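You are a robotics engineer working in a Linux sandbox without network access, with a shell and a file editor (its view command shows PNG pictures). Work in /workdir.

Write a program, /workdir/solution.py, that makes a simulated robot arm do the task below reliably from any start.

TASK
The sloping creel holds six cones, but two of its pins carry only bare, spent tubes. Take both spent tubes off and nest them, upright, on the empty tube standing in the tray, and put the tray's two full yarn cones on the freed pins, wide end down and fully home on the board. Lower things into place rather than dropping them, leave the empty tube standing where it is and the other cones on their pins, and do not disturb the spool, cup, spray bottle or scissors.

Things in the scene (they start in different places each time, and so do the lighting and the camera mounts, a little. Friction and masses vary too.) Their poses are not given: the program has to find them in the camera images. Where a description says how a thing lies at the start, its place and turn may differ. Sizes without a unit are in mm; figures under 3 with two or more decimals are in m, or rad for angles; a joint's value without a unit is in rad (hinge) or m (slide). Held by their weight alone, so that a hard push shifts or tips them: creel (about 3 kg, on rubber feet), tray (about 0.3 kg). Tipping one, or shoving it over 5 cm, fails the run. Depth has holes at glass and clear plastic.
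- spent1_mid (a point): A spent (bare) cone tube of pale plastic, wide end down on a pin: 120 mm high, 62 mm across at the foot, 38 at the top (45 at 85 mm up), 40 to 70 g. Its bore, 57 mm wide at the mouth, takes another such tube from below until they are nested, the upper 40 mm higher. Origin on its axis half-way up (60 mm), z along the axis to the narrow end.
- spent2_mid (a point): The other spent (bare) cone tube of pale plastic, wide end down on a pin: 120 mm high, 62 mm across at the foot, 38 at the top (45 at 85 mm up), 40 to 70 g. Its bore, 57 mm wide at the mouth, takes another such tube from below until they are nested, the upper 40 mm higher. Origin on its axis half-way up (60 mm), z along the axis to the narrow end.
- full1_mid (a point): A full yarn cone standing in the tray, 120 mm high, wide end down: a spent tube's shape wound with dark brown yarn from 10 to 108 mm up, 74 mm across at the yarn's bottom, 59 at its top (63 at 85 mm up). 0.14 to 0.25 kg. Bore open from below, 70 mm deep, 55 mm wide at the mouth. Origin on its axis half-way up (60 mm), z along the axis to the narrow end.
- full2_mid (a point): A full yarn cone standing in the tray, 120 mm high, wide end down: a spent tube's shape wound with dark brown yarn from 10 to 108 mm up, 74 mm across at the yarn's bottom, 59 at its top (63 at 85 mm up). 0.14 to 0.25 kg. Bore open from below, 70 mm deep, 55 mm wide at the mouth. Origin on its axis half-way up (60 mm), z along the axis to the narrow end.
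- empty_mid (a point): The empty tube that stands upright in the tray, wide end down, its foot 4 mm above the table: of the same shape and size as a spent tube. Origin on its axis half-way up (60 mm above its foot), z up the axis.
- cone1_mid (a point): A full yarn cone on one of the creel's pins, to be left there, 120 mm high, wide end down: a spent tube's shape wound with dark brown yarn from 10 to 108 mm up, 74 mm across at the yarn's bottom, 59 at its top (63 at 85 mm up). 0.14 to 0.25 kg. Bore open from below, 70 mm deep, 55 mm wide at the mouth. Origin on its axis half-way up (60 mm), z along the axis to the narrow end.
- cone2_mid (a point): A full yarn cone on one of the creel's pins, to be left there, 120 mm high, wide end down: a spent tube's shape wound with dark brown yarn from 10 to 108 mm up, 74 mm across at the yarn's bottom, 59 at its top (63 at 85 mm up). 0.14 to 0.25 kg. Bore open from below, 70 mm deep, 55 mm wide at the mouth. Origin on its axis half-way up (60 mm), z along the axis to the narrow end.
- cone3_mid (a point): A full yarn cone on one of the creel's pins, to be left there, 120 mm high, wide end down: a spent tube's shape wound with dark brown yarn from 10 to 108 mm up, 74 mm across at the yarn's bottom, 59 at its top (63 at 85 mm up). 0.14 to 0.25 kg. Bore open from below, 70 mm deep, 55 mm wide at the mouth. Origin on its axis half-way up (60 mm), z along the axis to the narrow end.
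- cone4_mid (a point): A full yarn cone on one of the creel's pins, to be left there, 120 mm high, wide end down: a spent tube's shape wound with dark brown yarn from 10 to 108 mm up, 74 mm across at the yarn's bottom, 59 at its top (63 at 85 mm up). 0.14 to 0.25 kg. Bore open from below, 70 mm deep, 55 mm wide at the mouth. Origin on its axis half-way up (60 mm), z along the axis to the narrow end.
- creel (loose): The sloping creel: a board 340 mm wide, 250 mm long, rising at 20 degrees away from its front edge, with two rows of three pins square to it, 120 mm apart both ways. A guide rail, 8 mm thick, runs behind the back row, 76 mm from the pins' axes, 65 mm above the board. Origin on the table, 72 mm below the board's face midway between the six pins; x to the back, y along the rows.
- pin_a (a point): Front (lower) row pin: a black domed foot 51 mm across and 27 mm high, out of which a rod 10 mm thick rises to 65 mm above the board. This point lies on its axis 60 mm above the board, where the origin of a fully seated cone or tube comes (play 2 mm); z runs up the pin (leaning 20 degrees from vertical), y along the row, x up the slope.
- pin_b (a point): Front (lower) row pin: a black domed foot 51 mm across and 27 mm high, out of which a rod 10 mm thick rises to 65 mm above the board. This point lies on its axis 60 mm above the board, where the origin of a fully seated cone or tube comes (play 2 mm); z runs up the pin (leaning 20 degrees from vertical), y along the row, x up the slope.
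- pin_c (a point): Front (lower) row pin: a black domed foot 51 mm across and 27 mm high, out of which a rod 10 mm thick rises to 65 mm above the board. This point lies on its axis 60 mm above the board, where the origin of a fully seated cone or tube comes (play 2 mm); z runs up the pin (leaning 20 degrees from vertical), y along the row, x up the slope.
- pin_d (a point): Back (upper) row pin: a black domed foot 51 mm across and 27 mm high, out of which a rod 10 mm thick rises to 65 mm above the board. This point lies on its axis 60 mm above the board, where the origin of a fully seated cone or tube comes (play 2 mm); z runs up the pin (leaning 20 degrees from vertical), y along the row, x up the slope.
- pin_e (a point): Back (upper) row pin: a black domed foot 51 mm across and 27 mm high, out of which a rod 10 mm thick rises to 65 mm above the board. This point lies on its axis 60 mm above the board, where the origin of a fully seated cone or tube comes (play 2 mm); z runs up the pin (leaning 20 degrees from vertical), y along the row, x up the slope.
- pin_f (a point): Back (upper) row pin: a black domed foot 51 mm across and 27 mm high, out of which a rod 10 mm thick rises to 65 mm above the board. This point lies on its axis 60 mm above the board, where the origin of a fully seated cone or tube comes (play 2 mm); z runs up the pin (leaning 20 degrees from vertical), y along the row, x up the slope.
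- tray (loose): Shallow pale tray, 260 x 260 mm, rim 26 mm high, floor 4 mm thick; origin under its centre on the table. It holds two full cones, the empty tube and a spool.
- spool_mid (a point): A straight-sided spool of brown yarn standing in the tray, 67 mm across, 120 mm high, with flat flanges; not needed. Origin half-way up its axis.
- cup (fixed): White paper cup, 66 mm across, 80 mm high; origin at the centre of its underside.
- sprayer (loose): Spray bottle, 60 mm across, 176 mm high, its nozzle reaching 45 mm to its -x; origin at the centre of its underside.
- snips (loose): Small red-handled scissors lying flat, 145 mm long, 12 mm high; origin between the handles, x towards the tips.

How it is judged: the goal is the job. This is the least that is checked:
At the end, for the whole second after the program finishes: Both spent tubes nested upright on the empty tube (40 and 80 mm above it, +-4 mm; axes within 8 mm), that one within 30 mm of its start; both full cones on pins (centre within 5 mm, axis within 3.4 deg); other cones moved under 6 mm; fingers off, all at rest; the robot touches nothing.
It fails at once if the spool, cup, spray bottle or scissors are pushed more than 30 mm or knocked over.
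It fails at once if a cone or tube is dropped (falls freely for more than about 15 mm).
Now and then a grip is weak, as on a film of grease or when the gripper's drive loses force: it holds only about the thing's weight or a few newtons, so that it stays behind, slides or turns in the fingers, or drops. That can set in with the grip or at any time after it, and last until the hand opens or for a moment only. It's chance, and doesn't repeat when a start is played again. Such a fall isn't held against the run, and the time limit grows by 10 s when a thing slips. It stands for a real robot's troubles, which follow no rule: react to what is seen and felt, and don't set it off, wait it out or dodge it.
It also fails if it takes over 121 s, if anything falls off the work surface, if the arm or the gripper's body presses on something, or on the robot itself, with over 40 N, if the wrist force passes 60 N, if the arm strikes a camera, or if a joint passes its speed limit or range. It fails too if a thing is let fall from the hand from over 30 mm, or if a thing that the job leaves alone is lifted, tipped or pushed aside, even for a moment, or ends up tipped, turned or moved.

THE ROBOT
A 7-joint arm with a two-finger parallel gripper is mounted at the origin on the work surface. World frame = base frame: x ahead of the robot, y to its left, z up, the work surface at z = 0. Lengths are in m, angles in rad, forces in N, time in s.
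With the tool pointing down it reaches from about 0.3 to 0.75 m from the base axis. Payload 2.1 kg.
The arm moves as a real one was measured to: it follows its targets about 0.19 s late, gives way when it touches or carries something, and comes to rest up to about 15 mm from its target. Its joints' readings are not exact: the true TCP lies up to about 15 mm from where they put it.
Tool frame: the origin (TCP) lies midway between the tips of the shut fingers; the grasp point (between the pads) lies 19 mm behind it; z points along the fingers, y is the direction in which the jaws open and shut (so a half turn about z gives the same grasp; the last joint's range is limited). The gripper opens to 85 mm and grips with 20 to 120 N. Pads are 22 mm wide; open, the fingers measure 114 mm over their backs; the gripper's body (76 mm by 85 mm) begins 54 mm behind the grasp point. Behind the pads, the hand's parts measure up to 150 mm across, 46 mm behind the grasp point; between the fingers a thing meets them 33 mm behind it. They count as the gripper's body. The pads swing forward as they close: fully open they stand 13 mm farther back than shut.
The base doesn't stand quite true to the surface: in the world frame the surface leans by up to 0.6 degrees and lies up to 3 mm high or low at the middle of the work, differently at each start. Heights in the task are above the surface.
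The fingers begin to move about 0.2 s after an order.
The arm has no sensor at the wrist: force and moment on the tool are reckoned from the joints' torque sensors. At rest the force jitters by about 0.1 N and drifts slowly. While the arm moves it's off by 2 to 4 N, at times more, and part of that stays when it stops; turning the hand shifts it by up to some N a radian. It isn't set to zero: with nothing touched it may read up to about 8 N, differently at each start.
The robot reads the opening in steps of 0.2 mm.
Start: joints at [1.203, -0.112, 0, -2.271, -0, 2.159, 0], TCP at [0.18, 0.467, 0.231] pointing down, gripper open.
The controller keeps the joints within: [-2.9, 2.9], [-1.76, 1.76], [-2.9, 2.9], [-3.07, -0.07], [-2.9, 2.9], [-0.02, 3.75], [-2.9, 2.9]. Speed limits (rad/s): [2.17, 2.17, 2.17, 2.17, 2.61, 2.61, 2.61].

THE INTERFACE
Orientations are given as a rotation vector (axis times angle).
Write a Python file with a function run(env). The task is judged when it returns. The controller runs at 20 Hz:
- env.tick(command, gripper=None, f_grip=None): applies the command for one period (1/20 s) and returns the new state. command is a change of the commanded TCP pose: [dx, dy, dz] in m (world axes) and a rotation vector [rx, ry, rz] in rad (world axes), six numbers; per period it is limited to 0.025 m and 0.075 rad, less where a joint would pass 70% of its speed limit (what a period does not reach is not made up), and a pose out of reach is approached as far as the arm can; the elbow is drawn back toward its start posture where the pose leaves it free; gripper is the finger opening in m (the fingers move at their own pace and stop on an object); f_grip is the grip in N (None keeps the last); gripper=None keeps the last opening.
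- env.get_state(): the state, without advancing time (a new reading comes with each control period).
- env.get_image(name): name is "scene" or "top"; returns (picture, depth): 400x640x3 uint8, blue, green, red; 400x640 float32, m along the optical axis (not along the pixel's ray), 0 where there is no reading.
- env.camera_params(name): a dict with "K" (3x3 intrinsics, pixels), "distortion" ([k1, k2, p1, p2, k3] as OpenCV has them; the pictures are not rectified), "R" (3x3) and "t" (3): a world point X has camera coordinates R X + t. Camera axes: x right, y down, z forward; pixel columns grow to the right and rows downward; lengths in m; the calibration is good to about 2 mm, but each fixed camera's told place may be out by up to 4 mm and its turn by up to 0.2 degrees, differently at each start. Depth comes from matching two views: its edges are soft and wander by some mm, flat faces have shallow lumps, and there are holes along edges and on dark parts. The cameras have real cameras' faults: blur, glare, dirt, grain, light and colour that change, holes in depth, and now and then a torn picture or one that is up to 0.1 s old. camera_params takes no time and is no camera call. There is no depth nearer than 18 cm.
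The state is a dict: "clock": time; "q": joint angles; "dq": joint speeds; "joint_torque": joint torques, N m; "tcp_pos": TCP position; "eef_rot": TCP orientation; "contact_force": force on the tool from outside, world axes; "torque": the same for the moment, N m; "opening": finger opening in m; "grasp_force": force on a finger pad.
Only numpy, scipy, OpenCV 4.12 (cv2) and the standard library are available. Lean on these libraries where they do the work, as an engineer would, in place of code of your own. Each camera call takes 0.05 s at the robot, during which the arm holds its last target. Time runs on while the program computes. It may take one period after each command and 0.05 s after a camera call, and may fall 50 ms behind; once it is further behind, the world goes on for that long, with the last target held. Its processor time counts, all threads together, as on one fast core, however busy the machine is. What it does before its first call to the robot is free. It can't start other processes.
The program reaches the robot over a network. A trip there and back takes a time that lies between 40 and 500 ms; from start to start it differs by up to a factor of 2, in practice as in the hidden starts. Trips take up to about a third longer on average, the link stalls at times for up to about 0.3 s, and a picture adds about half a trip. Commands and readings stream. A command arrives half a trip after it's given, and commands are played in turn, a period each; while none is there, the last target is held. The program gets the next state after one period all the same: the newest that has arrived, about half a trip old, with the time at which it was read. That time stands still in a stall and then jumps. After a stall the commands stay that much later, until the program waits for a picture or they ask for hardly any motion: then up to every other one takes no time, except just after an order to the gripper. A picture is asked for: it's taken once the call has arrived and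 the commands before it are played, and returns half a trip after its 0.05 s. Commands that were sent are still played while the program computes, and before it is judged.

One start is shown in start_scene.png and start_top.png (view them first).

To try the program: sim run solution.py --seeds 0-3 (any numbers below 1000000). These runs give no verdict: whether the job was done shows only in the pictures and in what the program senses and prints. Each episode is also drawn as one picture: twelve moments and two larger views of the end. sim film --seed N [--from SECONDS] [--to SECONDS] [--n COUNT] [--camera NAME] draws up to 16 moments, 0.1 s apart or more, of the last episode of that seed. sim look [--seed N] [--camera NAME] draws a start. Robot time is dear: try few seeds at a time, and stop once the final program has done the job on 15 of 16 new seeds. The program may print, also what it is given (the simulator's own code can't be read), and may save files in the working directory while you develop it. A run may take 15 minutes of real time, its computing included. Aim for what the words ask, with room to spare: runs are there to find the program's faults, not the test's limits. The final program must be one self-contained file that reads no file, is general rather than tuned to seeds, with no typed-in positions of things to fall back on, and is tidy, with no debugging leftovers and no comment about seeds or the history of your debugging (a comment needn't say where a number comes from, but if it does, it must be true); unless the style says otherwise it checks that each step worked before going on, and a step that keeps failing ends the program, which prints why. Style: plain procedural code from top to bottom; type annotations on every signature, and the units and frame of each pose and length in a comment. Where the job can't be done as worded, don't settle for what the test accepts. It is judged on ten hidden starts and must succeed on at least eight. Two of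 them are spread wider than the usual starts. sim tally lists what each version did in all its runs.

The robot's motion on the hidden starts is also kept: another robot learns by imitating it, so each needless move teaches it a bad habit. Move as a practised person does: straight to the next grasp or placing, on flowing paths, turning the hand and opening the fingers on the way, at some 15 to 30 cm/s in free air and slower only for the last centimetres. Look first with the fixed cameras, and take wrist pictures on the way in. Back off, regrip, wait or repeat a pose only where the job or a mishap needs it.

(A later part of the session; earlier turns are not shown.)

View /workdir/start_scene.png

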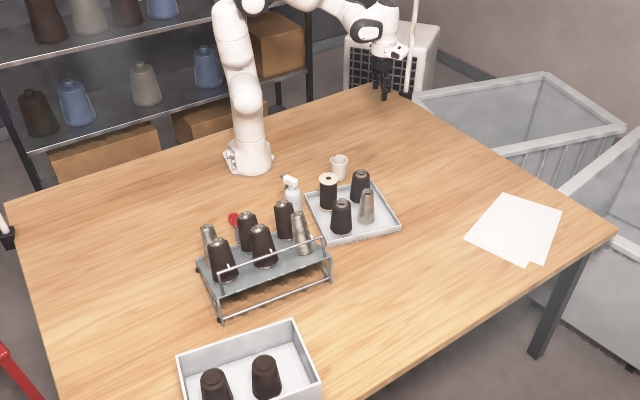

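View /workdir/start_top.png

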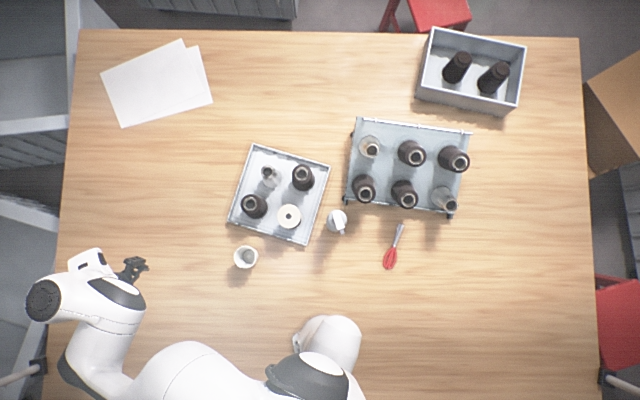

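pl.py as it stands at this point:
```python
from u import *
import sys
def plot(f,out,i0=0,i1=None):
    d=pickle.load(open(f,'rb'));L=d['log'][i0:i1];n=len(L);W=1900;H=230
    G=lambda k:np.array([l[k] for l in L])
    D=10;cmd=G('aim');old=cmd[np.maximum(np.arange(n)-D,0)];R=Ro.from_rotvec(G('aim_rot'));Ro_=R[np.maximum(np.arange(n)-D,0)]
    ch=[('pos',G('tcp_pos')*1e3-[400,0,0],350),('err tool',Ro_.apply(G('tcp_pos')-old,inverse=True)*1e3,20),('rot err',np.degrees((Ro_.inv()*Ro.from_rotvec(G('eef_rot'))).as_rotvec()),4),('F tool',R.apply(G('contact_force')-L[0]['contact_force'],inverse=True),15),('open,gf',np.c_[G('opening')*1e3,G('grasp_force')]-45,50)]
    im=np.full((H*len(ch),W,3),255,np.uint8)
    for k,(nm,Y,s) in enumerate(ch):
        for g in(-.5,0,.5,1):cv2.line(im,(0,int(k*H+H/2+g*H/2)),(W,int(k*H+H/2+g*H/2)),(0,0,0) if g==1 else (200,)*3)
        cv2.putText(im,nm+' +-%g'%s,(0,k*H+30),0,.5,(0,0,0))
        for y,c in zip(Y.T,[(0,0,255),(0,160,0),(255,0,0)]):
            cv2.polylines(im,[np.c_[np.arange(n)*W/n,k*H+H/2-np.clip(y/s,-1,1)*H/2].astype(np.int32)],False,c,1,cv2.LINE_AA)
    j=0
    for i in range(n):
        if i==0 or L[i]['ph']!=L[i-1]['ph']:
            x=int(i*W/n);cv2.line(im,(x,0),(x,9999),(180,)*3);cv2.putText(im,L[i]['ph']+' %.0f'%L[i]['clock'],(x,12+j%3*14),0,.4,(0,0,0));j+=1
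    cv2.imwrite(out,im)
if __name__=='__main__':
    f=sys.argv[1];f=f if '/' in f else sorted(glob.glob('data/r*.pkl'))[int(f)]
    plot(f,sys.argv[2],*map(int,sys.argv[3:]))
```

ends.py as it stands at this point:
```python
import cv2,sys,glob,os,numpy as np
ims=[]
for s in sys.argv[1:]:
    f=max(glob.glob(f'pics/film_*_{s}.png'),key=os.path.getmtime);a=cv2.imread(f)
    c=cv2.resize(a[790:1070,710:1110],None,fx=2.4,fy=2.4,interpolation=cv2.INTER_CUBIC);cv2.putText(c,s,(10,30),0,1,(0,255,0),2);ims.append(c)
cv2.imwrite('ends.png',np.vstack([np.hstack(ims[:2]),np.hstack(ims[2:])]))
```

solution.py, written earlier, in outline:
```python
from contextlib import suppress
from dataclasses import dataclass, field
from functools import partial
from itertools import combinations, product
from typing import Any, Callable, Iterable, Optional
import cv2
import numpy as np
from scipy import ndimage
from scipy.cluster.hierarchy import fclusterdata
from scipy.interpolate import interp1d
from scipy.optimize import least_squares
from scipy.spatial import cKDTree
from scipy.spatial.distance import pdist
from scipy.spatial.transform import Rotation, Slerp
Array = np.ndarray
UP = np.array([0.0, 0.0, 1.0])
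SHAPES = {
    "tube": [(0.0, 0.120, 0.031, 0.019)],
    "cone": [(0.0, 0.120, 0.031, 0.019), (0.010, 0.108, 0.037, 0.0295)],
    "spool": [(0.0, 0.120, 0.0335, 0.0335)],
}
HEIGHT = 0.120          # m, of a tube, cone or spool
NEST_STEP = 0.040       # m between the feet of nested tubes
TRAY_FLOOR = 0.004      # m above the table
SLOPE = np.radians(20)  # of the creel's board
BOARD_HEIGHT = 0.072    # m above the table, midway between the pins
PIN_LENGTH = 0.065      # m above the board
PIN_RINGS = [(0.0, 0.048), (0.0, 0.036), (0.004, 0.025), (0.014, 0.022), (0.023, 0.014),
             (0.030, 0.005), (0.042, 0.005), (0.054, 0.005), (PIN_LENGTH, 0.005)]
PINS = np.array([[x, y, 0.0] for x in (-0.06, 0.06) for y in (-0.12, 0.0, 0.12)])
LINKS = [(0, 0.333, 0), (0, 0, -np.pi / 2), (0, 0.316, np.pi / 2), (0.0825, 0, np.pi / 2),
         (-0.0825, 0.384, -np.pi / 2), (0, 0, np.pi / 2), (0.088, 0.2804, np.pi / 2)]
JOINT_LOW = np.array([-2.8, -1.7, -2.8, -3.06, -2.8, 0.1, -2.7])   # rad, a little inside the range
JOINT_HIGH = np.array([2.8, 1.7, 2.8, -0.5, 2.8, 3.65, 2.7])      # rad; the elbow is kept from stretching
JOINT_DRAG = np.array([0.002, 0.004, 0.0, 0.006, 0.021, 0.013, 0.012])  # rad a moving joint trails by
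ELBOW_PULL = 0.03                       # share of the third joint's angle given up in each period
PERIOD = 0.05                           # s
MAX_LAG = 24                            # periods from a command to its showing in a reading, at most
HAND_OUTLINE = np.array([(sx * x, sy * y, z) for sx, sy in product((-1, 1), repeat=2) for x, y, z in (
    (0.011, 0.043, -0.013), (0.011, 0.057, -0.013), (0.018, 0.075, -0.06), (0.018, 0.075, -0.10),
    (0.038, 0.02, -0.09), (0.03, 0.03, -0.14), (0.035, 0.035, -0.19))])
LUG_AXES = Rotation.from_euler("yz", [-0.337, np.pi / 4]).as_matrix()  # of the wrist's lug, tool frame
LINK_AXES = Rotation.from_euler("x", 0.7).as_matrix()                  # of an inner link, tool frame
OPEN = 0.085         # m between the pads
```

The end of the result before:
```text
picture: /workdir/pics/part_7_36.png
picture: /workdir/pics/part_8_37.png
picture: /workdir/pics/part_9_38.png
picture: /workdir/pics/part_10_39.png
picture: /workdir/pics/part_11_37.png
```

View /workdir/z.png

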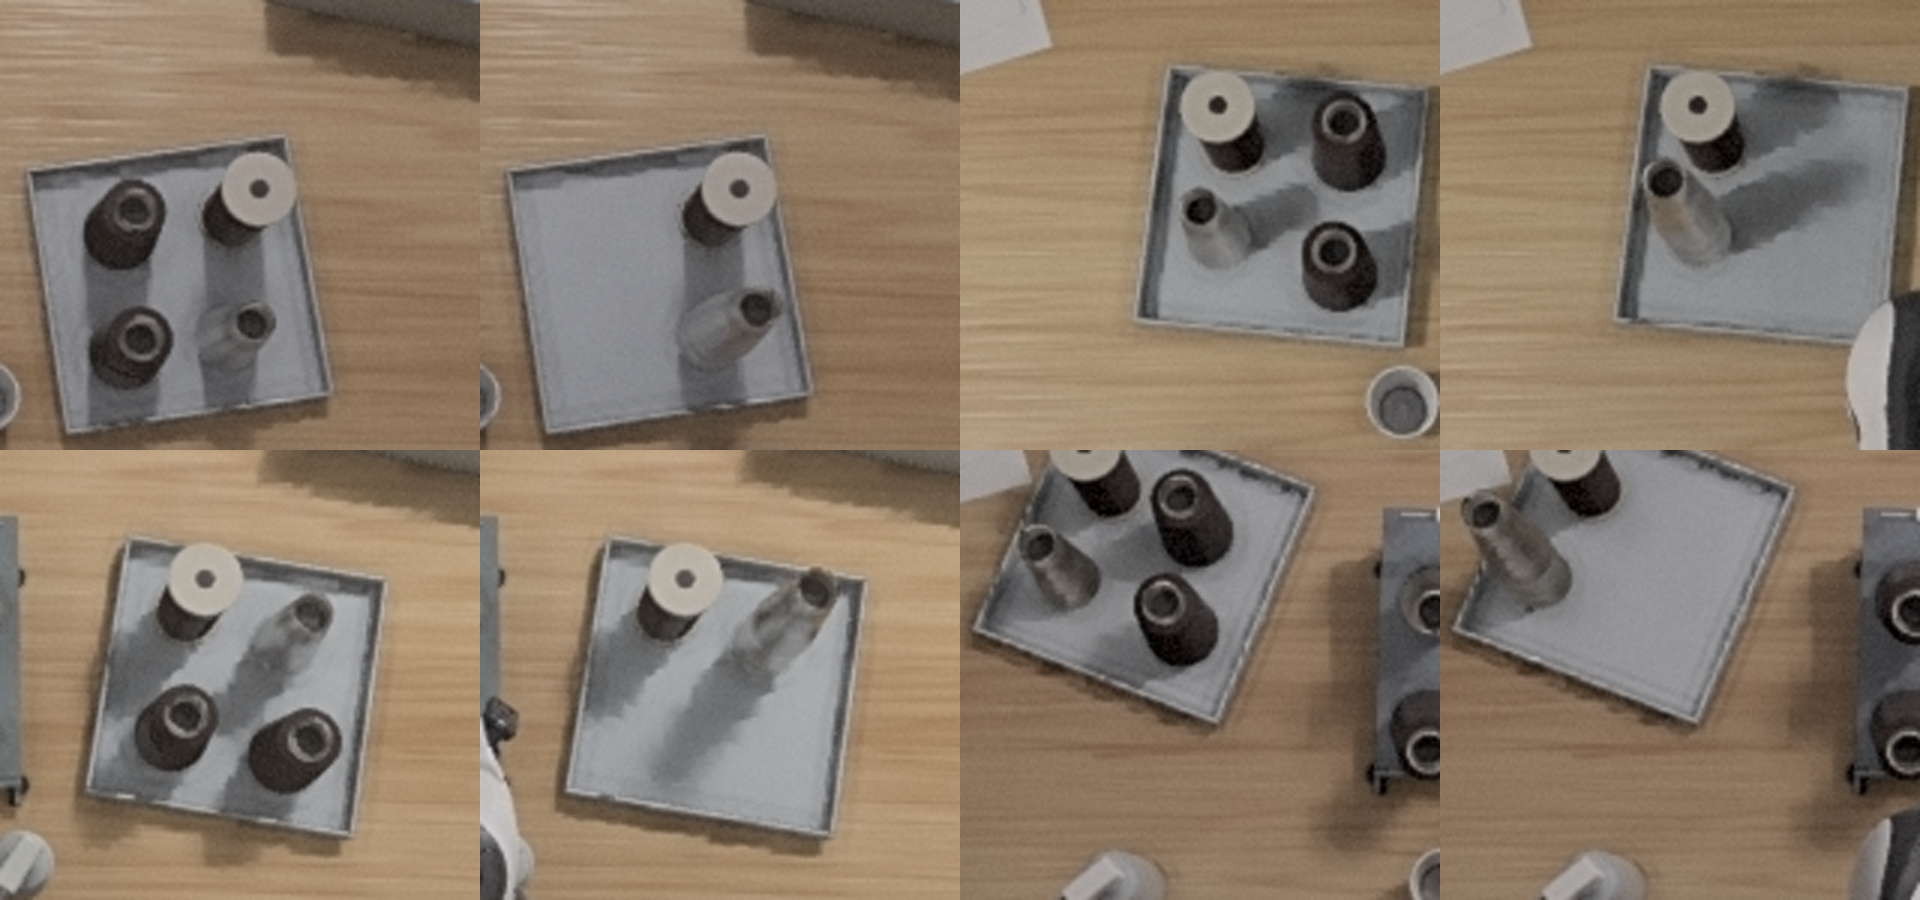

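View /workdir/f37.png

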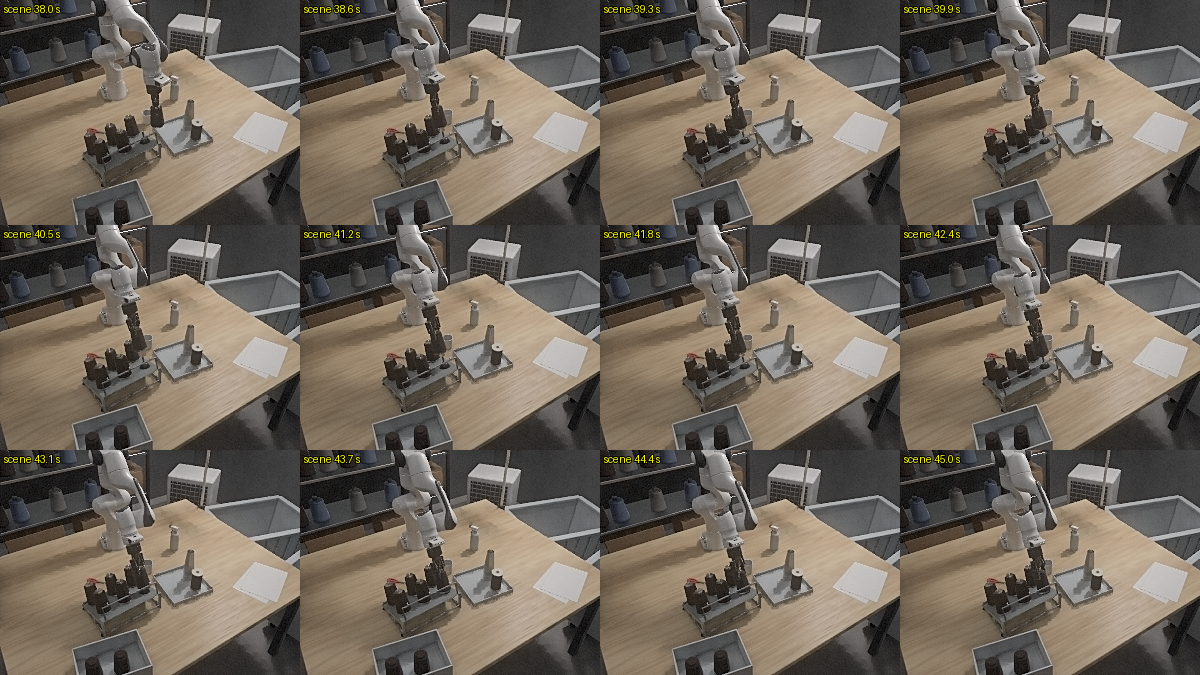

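```bash
cd /workdir && cat solution.py tail.py > dev.py; sim run dev.py --seeds 39; sim tally | tail -1
```

```text
seed 39: ran (49.12 s, 1.28 s of it while the program computed)
  peaks (forces smoothed over 0.04 s; joint_speed as a share of its limit): {'wrist_N': 13.06, 'joint_speed': 0.5}
  printed:
      7.2 grip tube True err [-1.1 -0.1 -0.3] w 44.0 f 71 yaw 56
    the grip on the tube is weak
      10.1 grip tube True err [-0.6  1.6 -1.1] w 43.9 f 71 yaw 56
      13.5 stack [ 1.  -0.9  0. ]
      13.5 held [-2.1 -0.2 76.1] [ -0.  -0. -57.] was [ 0.   0.  76.1] off [-7.3  1.7 -1.2] w 43.9
      15.6 seat False err [ 1.5 -3.  -4.5] over 4.2
      19.4 grip cone True err [-1.1  0.7  2.6] w 59.8 f 80 yaw 20
      22.4 held [ 1.6 -0.6 72.4] [ -0.  -0. -57.] was [ 0.   0.  72.4] off [-5.9  1.3 -0.8] w 59.7
      24.7 seat False err [0.6 0.2 1.7] over 12.8
      28.7 grip tube True err [ 0.2 -0.3 -0.6] w 43.6 f 70 yaw 56
      32.6 stack [-0.1  3.7  0. ]
      32.6 held [-1.9 -0.2 75.6] [ -0.  -0. -57.] was [ 0.   0.  75.6] off [-6.3  1.8 -0.8] w 43.6
      34.9 seat False err [ 4.2  0.2 -7. ] over 9.6
      39.0 grip cone True err [0.7 1.9 2.2] w 60.4 f 77 yaw 50
      42.8 held [-1.6  1.6 72.8] [ -0.  -0. -57.] was [ 0.   0.  72.8] off [-5.3  0.9 -0.4] w 60.1
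      45.4 seat False err [-0.7  1.4  6.6] over 17.9
    Done: both spent tubes are nested and both full cones are on their pins.
    data/r1799228711848.pkl
seed 39 drawn, picture: /workdir/pics/film_71_39.png
1 run
version 27, dev.py: 1 runs, on seeds 39; peak wrist force 13 N, highest fall 0 mm, largest shift of a thing to be left alone 7 mm
```

```bash
cd /workdir && python3 pl.py -1 p.png 200 680; cat > t19.py <<'E'
import pickle,glob,sys,numpy as np
import solution as S
from scipy.spatial.transform import Rotation as Ro
np.set_printoptions(precision=1,suppress=True,linewidth=200)
for f in sorted(glob.glob('data/r*.pkl'))[-int(sys.argv[1]):]:
    D=pickle.load(open(f,'rb'));sh=[s for s in D['shots'] if s['n']=='scene']
    class E:
        def camera_params(s,n):return D[n+'_p']
    sc=S.survey(E(),D['shots'][0]['depth'],sh[0]['depth'])
    t=[t for t in sc.in_tray if t.kind=='tube'][0]
    v=S.unit(S.across(t.foot-sc.side.centre,S.UP));B=np.array([v,np.cross(S.UP,v)])
    top=S.raised(S.depth_points(sc.top,D['shots'][0]['depth']))
    print(f[-12:],t.foot*1e3,'view',v*10,'top-fused',B@(S.fit_thing(top,t,2).foot-t.foot)*1e3)
    print('   stack seen',*[B@(S.fit_thing(p[p[:,2]<.11],t,2).foot-t.foot)*1e3 for p in [S.depth_points(sc.side,s['depth']) for s in sh]])
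    L=D['log']
    for e in D['ev']:
        if e[0]=='held' and e[2]['kind']=='tube':
            s=D['shots'][e[1]];i=s['i'];j=next(k for k in range(i,len(L)) if L[k]['ph']=='open_hand')
            pts=S.depth_points(sc.side,s['depth']);R=Ro.from_rotvec(s['s']['eef_rot']);p=s['s']['tcp_pos']+e[4]
            ex=S.Thing('tube',p+R.apply(e[2]['foot']),R.apply(e[2]['axis']))
            loc=R.apply(pts-p,inverse=True);q=pts[((loc[:,2]>.005)|(abs(loc[:,0])>.022))&(pts[:,2]>ex.foot[2]-.005)]
            seen=S.fit_thing(q,ex,2,0.)
            ft=lambda l:B@(l['tcp_pos']+e[4]+Ro.from_rotvec(l['eef_rot']).apply(e[3]['foot'])-t.foot)*1e3
            print('   held seen-exp',B@(seen.foot-ex.foot)*1e3,'foot track',*[ft(L[k]) for k in (j-30,j-20,j-12,j-6,j,j+8)])
E
python3 t19.py 14
```

View /workdir/p.png

```text
26445276.pkl [409.6 240.    4. ] view [-7.5  6.7  0. ] top-fused [-0.9  0.3]
   stack seen [ 1.2 -1. ] [ 0.8 -0.9] [-0.1 -0.5] [-0.5  0.7] [ 0.1 -1.1] [-2.2 -0.3] [-4.8 -1. ] [-1.9 -0.1] [-0.9 -0.6] [-3.1 -1.2] [-4.  -1.1] [-2.3 -2.2] [-2.8 -0.6] [-3.5 -2.2] [-3.2 -0.4]
   held seen-exp [ 2.8 -0.4] foot track [2.4 2.7] [-1.3 -3.1] [-1.8 -2.4] [-0.8 -0.5] [-0.9 -2.2] [-0.8 -3. ]
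   held seen-exp [2.9 6.9] foot track [1.7 2.5] [ 1.4 -3.1] [ 1.7 -1.1] [2.4 0.2] [ 1.8 -1.4] [ 1.4 -2.6]
26652272.pkl [ 451.9 -356.8    4. ] view [-9.6  3.   0. ] top-fused [0.2 0.8]
   stack seen [-0.1 -1.3] [-2.6 -1.6] [-1.5 -1.1] [-6.1  0.2] [-5.1  0.3] [-6.8 -0.2] [-7.2 -0.6]
   held seen-exp [ 0.4 -6.7] foot track [-3.2 -9.1] [-1.7  0.4] [-1.2  0.5] [0.6 1. ] [-0.1  1.1] [-0.8  0.7]
   held seen-exp [ 0.8 -4.4] foot track [-3.1 -6.3] [-1.8  1.4] [-1.4  1.5] [0. 1.] [-0.4  1.7] [-1.   1.5]
26660674.pkl [565.4 322.3   4. ] view [-6.7  7.4  0. ] top-fused [-1.5  0.3]
   stack seen [ 1.5 -0.8] [ 1.1 -1.7] [ 2.4 -1.9] [ 0.2 -1.6] [-0.2 -2.2] [-2.2 -0.9] [-0.7  0. ]
   held seen-exp [ 1.  -0.4] foot track [ 0.4 -3.2] [2.4 0.1] [ 1.9 -0.3] [ 1.4 -0.1] [ 1.2 -1.6] [ 1.3 -2.4]
   held seen-exp [ 3.2 -0. ] foot track [-1.9 -4.6] [0.6 0.4] [1.9 0.3] [ 2.7 -0.6] [ 1.5 -3.8] [ 1.7 -4.6]
26666157.pkl [ 366.  -312.9    4. ] view [-9.5  3.2  0. ] top-fused [ 1.7 -0.6]
   stack seen [-1.   1.2] [-0.6  1.1] [0.5 2. ] [-4.3  4.1] [-4.4  5.2] [-8.3  3.5] [-7.2  3. ]
   held seen-exp [ -3.7 -12.6] foot track [-4.6 -8.3] [ 0.4 -0. ] [-0.4 -1.2] [ 0.6 -0.5] [-0.   0.4] [-0.4  0.4]
   held seen-exp [-4.8 -8.8] foot track [-3.7 -6. ] [-0.9  0.5] [-1.3 -0. ] [0.3 0.7] [0.1 1.7] [-0.   1.9]
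26676461.pkl [441.3 156.3   4. ] view [-7.9  6.1  0. ] top-fused [-2.2  0.1]
   stack seen [ 1.7 -0.3] [2.7 1.2] [-0.5  0.8] [ 3.2 -4.3] [-0.4 -3.1] [ 1.4 -3.3] [-1.1 -3.5]
   held seen-exp [ 2.1 -4.2] foot track [-2.1 -0.6] [ 1.1 -5.7] [ 1.7 -5.6] [ 3.8 -3.3] [ 3.5 -4.2] [ 3.1 -5.1]
   held seen-exp [4.2 1.8] foot track [-1.9 -2.7] [-3.1 -2.2] [-0.4 -1.6] [ 0.5 -2.7] [ 0.2 -4. ] [-0.5 -5.4]
26792065.pkl [523.5 270.7   4. ] view [-7.2  7.   0. ] top-fused [ 0.6 -0.2]
   stack seen [-0.1  0.2] [ 0.3 -0.1] [-0.3 -0. ] [1.7 0.9] [1.  0.4] [ 1.1 -1.5] [ 0.5 -0.5]
   held seen-exp [0.2 1.8] foot track [-3.7  4.9] [ 4.2 -2.8] [ 3.8 -3.5] [ 4.6 -1.5] [ 4.  -2.4] [ 3.9 -2.7]
   held seen-exp [4.9 2.6] foot track [1.6 4.5] [2.3 0.3] [ 2.  -1.3] [ 2.3 -0.1] [ 2.9 -1.2] [ 2.7 -1.8]
26793023.pkl [396.8 307.1   4. ] view [-7.4  6.8  0. ] top-fused [-0.4 -0. ]
   stack seen [0.5 0.1] [ 0.6 -2.1] [2.1 0.2] [-0.6 -3. ] [-1.1 -4.4] [-7.4 -5.9] [-7.2 -6.9]
   held seen-exp [-1.5  9. ] foot track [-0.4  3.6] [-0.7 -2. ] [-0.7 -2.1] [ 0.5 -0.5] [ 0.2 -2. ] [-0. -3.]
   held seen-exp [3. 4.] foot track [-1.  -0.4] [-1.1 -0.8] [ 0.4 -0.2] [ 0.4 -2.2] [-0.2 -3.5] [-0.4 -4.9]
26795271.pkl [ 544.5 -346.4    4. ] view [-9.4  3.5  0. ] top-fused [-0.1  0.4]
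   stack seen [ 0.1 -0.4] [-0.2 -2. ] [ 0.3 -1.6] [-7.   0.7] [-4.9  0.4] [-8.5  0.8] [-8.   0.3]
   held seen-exp [-0.2 -3.9] foot track [ 1.6 -5.7] [2.  1.4] [1.6 1.5] [1.2 0.8] [1.3 1. ] [0.6 0.8]
   held seen-exp [-1.6 -7.3] foot track [  0.1 -11.8] [-0.9  2.3] [-1.2  2.3] [-0.2  1.4] [-0.7  1.3] [-1.   1.4]
26806482.pkl [ 421.6 -344.5    4. ] view [-9.6  2.9  0. ] top-fused [ 0.7 -0.3]
   stack seen [-0.5  0.7] [0.1 2. ] [0.8 2.5] [-6.4  4.5] [-6.   3.1] [-8.6  3.1] [-6.5  4.8]
   held seen-exp [-1.2 -6.7] foot track [-0.9 -8.1] [-2.7  3.9] [-2.2  2.3] [-0.3  1.5] [-1.   1.7] [-1.8  1.3]
   held seen-exp [-3.3 -7. ] foot track [-1.6 -7.9] [-3.3  3.2] [-3.6  2.7] [-1.9  2.4] [-2.5  3.6] [-3.2  3.8]
27421424.pkl [ 537.7 -214.9    4. ] view [-9.   4.4  0. ] top-fused [-2.3 -0.4]
   stack seen [ 1.2 -0. ] [ 1.1 -1.5] [ 2.5 -0.4] [-2.5  1.5] [-3.2  0.2] [-6.  1.] [-5.6  1.3]
   held seen-exp [-1.1 -6.9] foot track [-1.5 -8.4] [-1.6 -2.3] [-0.1 -1.3] [ 1.5 -0.1] [ 0.4 -0.4] [-0.1 -1.1]
   held seen-exp [-1.  -8.9] foot track [-0.2 -0.6] [ 0.6 -1.7] [ 1.4 -0.9] [1.5 0.1] [-0.7 -0.1] [-1.8 -0.6]
27765143.pkl [ 537.7 -214.9    4. ] view [-9.   4.4  0. ] top-fused [-2.3 -0.4]
   stack seen [ 1.2 -0. ] [ 0.2 -2.1] [ 1.  -0.9] [-3.8 -0.1] [-3.6  0.6] [-7.1  0.9] [-6.   1.5]
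   held seen-exp [-1.5 -6.9] foot track [ -2.6 -10.3] [-1.4 -1.4] [-0.7 -1.3] [ 0.9 -0.1] [-0.  -0.3] [-0.4 -0.9]
   held seen-exp [ 0.6 -7.2] foot track [ 1.8 -4.9] [ 0.5 -0.3] [0.6 0.8] [1.5 1.6] [-0.5  1.9] [-1.5  1. ]
27905169.pkl [ 537.7 -214.9    4. ] view [-9.   4.4  0. ] top-fused [-2.3 -0.4]
   stack seen [ 1.2 -0. ] [ 1.1 -1.5] [1.8 0.9] [-2.2 -0.8] [-1.2  0.7] [-2.4  2.1] [-2.1 -0.1]
   held seen-exp [-0.9 -6.8] foot track [-4.4 -1.3] [-2.2 -1.2] [0.2 0.2] [1.2 2. ] [-1.   1.8] [-1.7  1.2]
   held seen-exp [ -0.3 -10.1] foot track [ 1.5 -0.9] [ 2.1 -0.6] [3.4 0.7] [3.  0.7] [0.8 0.1] [ 0.  -0.6]
28105746.pkl [ 537.7 -214.9    4. ] view [-9.   4.4  0. ] top-fused [-2.3 -0.4]
   stack seen [ 1.2 -0. ] [ 1.9 -1. ] [ 0.5 -2.1] [ 1.3 -1. ] [1.  0.5] [-3.7  2.2] [-3.9  0.2] [-4.6 -2.3] [-3.8  0.4] [-7.1  0.4] [-2.7  3.5] [-5.3 -1.7] [-5.  -0.1]
   held seen-exp [ 1.1 -4.3] foot track [-1.3 -6.8] [-1.5 -1.6] [-0.2 -0.7] [1.1 0.3] [ 0.5 -0.1] [ 0.1 -0.6]
   held seen-exp [ 1.3 -6.2] foot track [ 0.7 -0.6] [1.5 0.5] [1.9 0.4] [ 2.  -0.1] [ 0.7 -1. ] [-1.4 -2. ]
28711848.pkl [637.8 332.6   4. ] view [-6.4  7.7  0. ] top-fused [-0.   0.2]
   stack seen [-0.1 -1. ] [-1.8  0.9] [-2.  -0.6] [ 0.5 -2.7] [-1.9 -4.3] [-6.  -7.4] [-4.  -6.2]
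   held seen-exp [1.8 1.9] foot track [-4.7  3.5] [4.9 4.5] [ 5.1 -0.3] [ 3.9 -1.4] [ 1.6 -2.6] [ 1.1 -3.5]
   held seen-exp [-0.2  1.9] foot track [3.4 1.2] [ 6.3 -0. ] [ 6.3 -2.9] [ 2.9 -4.5] [ 2.5 -6.7] [ 2.6 -6.7]
```

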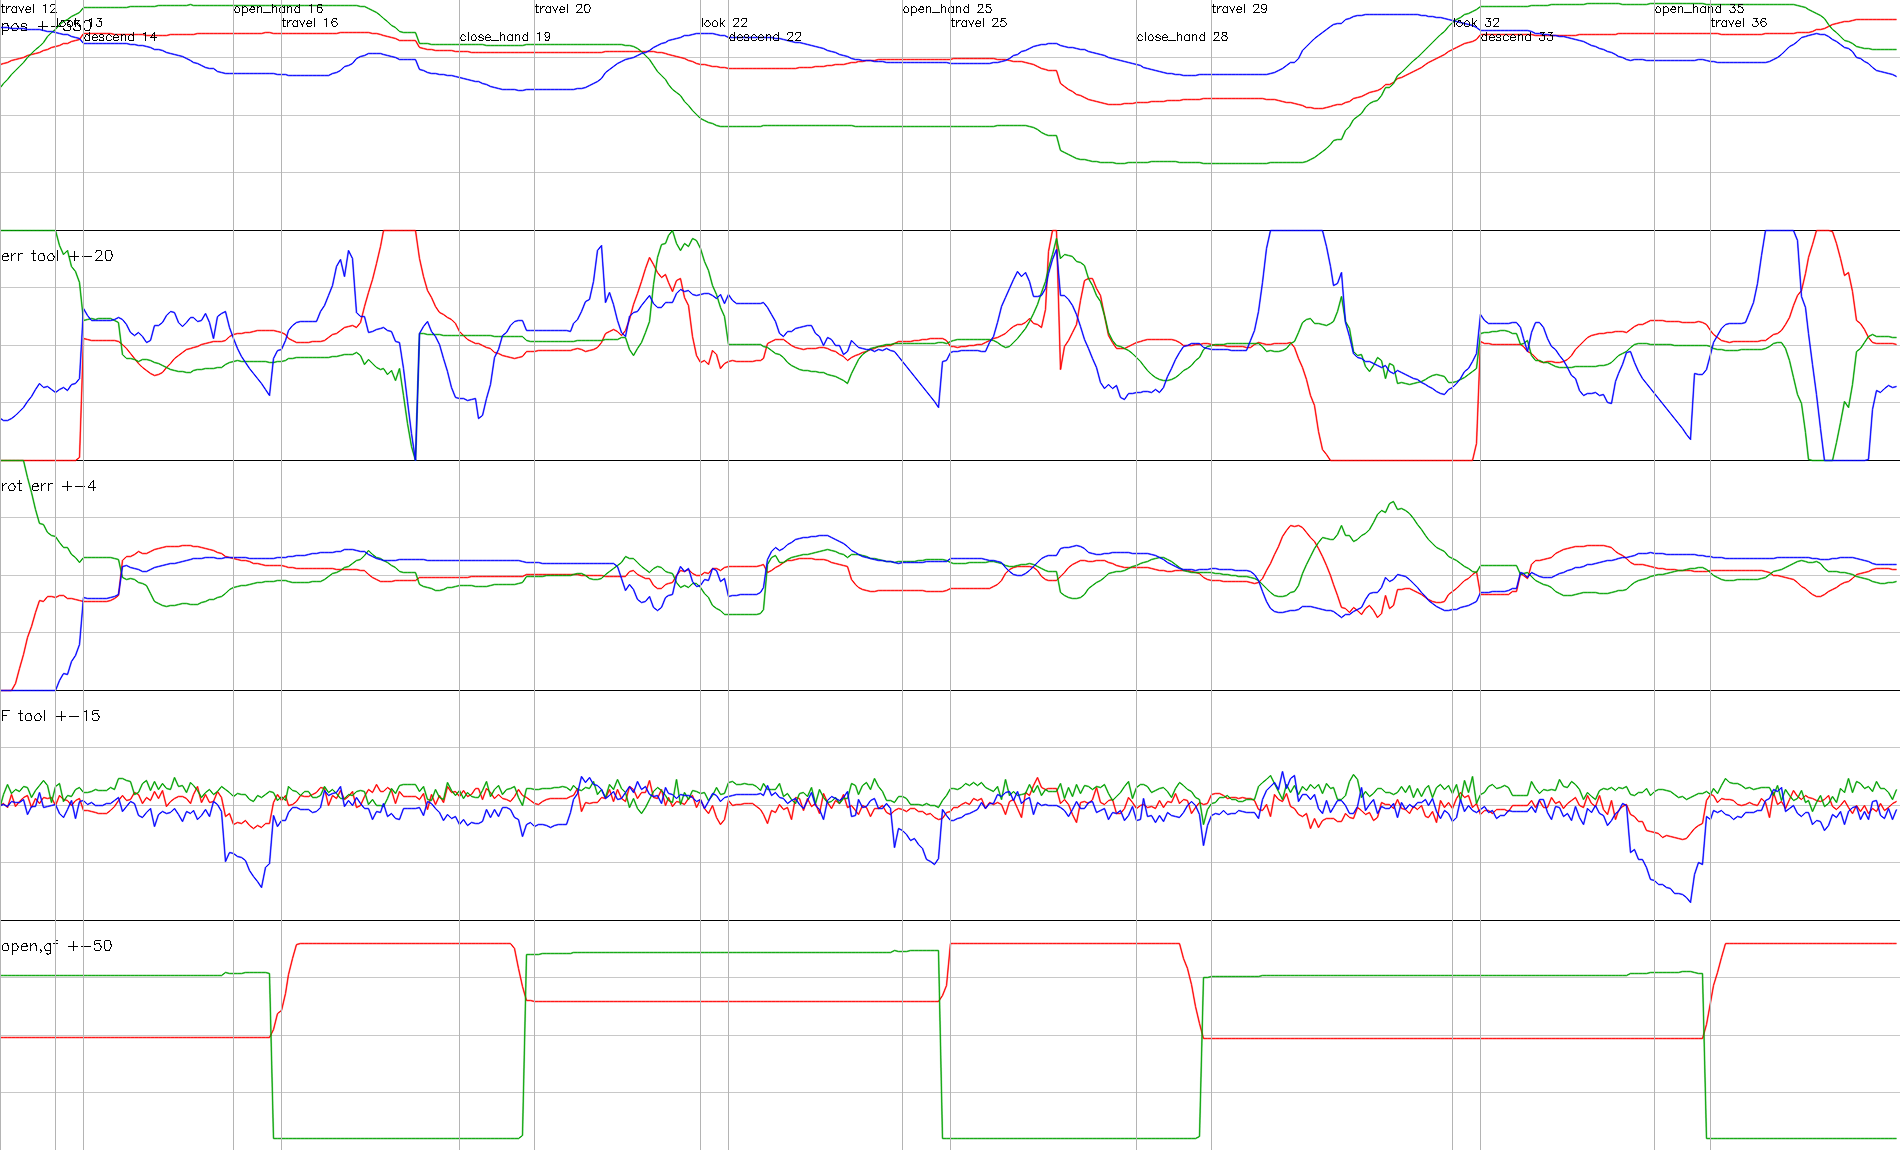

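```bash
cd /workdir && sim run solution.py --seeds 40-43 | grep -v drawn; sim tally | tail -3; python3 ends.py 40 41 42 43
```

View /workdir/ends.png

```text
seed 40: ran (47.28 s, 1.21 s of it while the program computed)
  peaks (forces smoothed over 0.04 s; joint_speed as a share of its limit): {'wrist_N': 16.68, 'joint_speed': 0.36}
  printed:
    Done: both spent tubes are nested and both full cones are on their pins.
seed 41: ran (44.91 s, 1.18 s of it while the program computed)
  peaks (forces smoothed over 0.04 s; joint_speed as a share of its limit): {'wrist_N': 9.94, 'joint_speed': 0.48}
  printed:
    Done: both spent tubes are nested and both full cones are on their pins.
seed 42: ran (45.6 s, 1.18 s of it while the program computed)
  peaks (forces smoothed over 0.04 s; joint_speed as a share of its limit): {'wrist_N': 9.24, 'joint_speed': 0.44}
  printed:
    Done: both spent tubes are nested and both full cones are on their pins.
seed 43: ran (45.48 s, 1.34 s of it while the program computed)
  peaks (forces smoothed over 0.04 s; joint_speed as a share of its limit): {'wrist_N': 10.37, 'joint_speed': 0.36}
  printed:
    Done: both spent tubes are nested and both full cones are on their pins.
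4 run
version 25, devslip.py: 1 runs, on seeds 28; peak wrist force 22 N, highest fall 4 mm, largest shift of a thing to be left alone 1 mm
version 26, solution.py as it stands: 12 runs, on seeds 32-43; peak wrist force 28 N, highest fall 0 mm, largest shift of a thing to be left alone 9 mm
version 27, dev.py: 1 runs, on seeds 39; peak wrist force 13 N, highest fall 0 mm, largest shift of a thing to be left alone 7 mm
```

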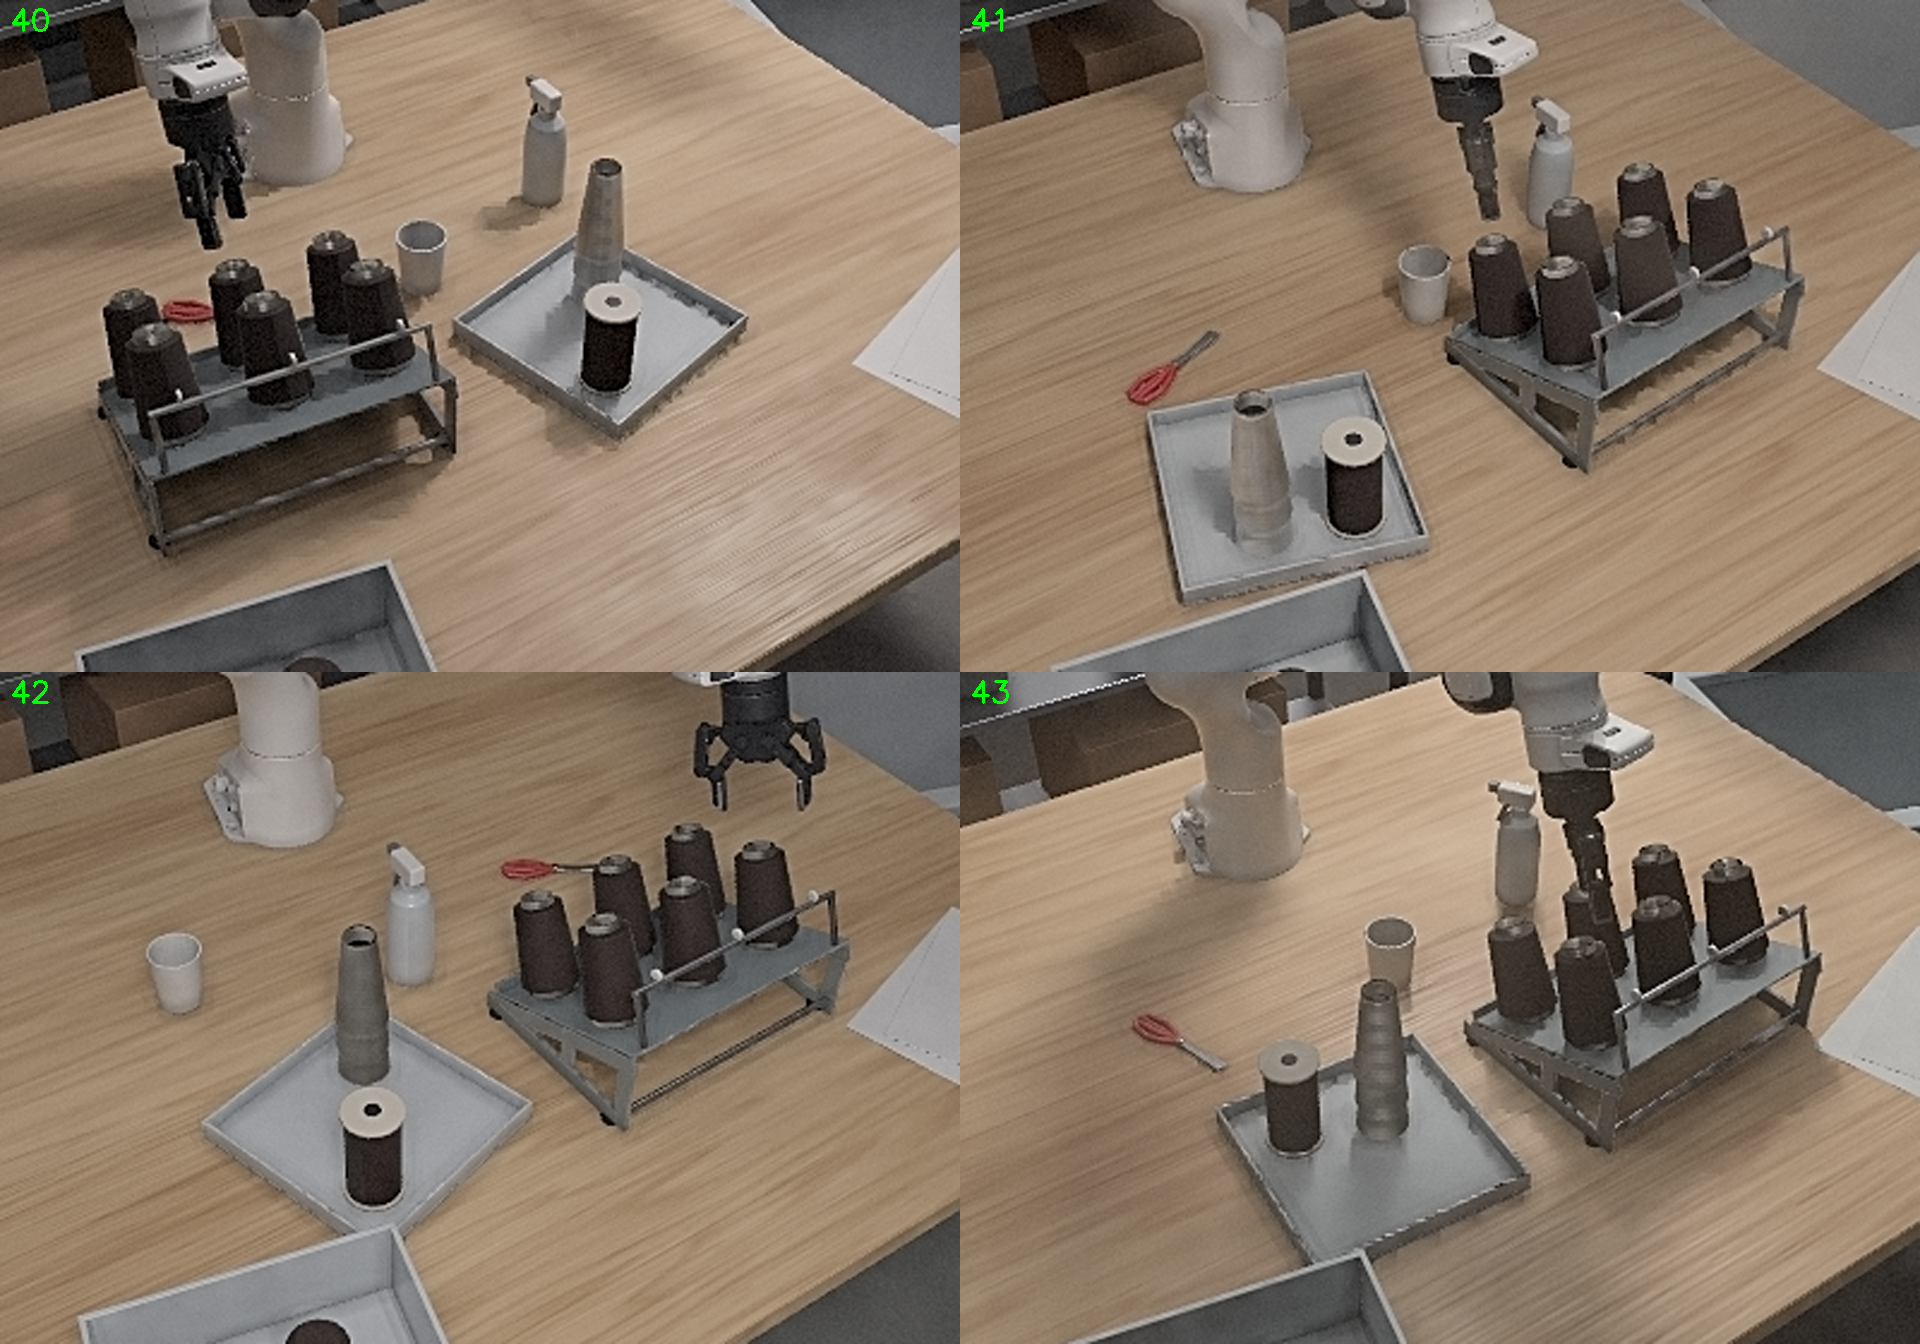

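```bash
cd /workdir && sim run solution.py --seeds 44-47 | grep -v drawn; sim tally | tail -2; python3 ends.py 44 45 46 47
```

View /workdir/ends.png

```text
seed 44: ran (44.65 s, 1.15 s of it while the program computed)
  peaks (forces smoothed over 0.04 s; joint_speed as a share of its limit): {'wrist_N': 12.27, 'joint_speed': 0.44}
  printed:
    Done: both spent tubes are nested and both full cones are on their pins.
seed 45: ran (49.22 s, 1.17 s of it while the program computed)
  peaks (forces smoothed over 0.04 s; joint_speed as a share of its limit): {'wrist_N': 11.24, 'joint_speed': 0.36}
  printed:
    the grip on the tube is weak
    Done: both spent tubes are nested and both full cones are on their pins.
seed 46: ran (54.53 s, 1.77 s of it while the program computed)
  peaks (forces smoothed over 0.04 s; joint_speed as a share of its limit): {'wrist_N': 10.3, 'joint_speed': 0.47}
  printed:
    the cone slipped out of the fingers
    the cone slipped out of the fingers
    Done: both spent tubes are nested and both full cones are on their pins.
seed 47: ran (47.26 s, 1.12 s of it while the program computed)
  peaks (forces smoothed over 0.04 s; joint_speed as a share of its limit): {'wrist_N': 10.68, 'joint_speed': 0.43}
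  printed:
    Done: both spent tubes are nested and both full cones are on their pins.
4 run
version 26, solution.py as it stands: 16 runs, on seeds 32-47; peak wrist force 28 N, highest fall 0 mm, largest shift of a thing to be left alone 9 mm
version 27, dev.py: 1 runs, on seeds 39; peak wrist force 13 N, highest fall 0 mm, largest shift of a thing to be left alone 7 mm
```

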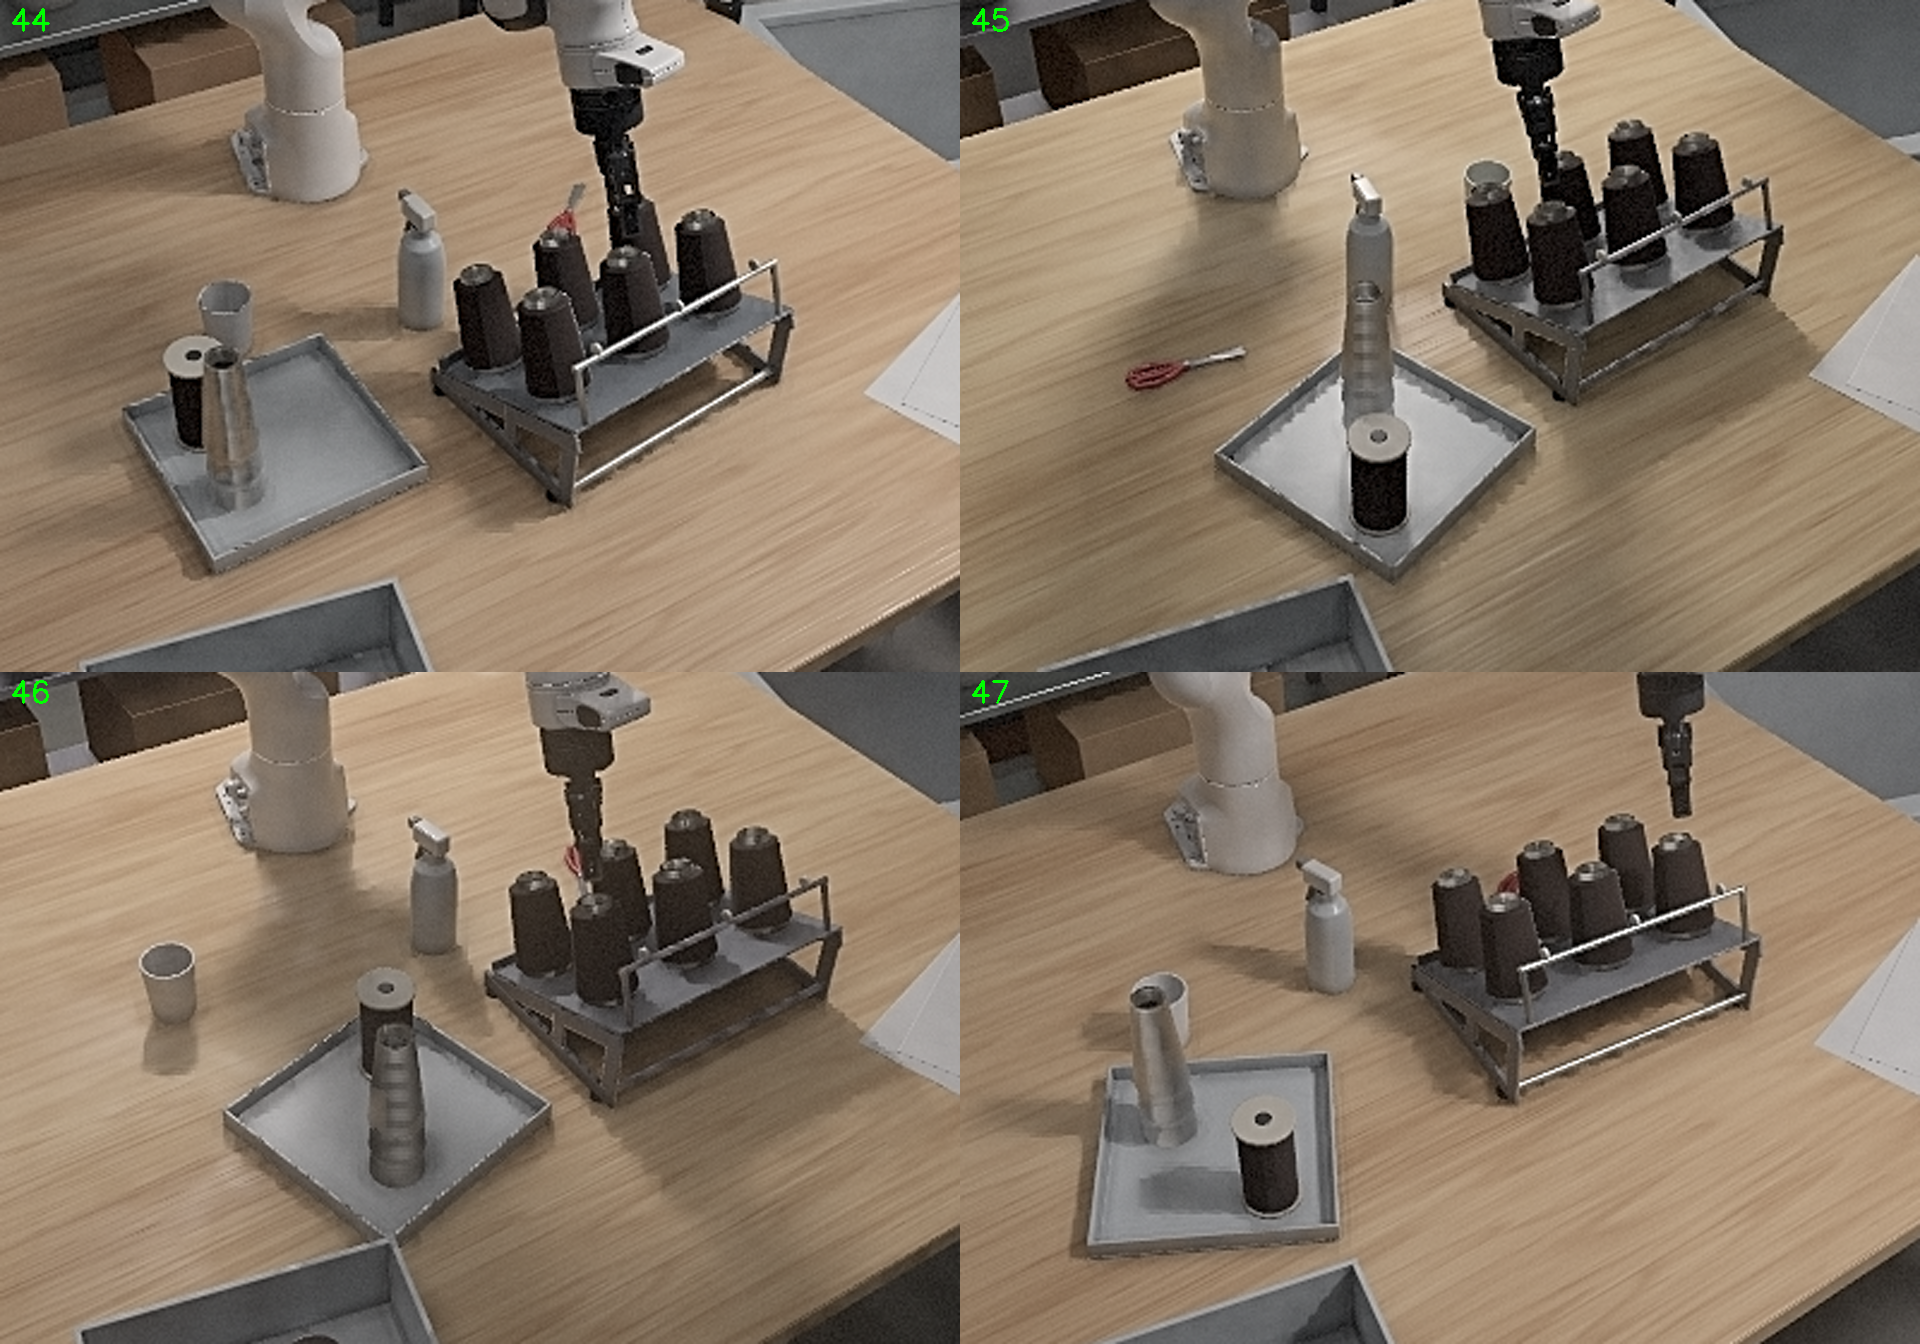

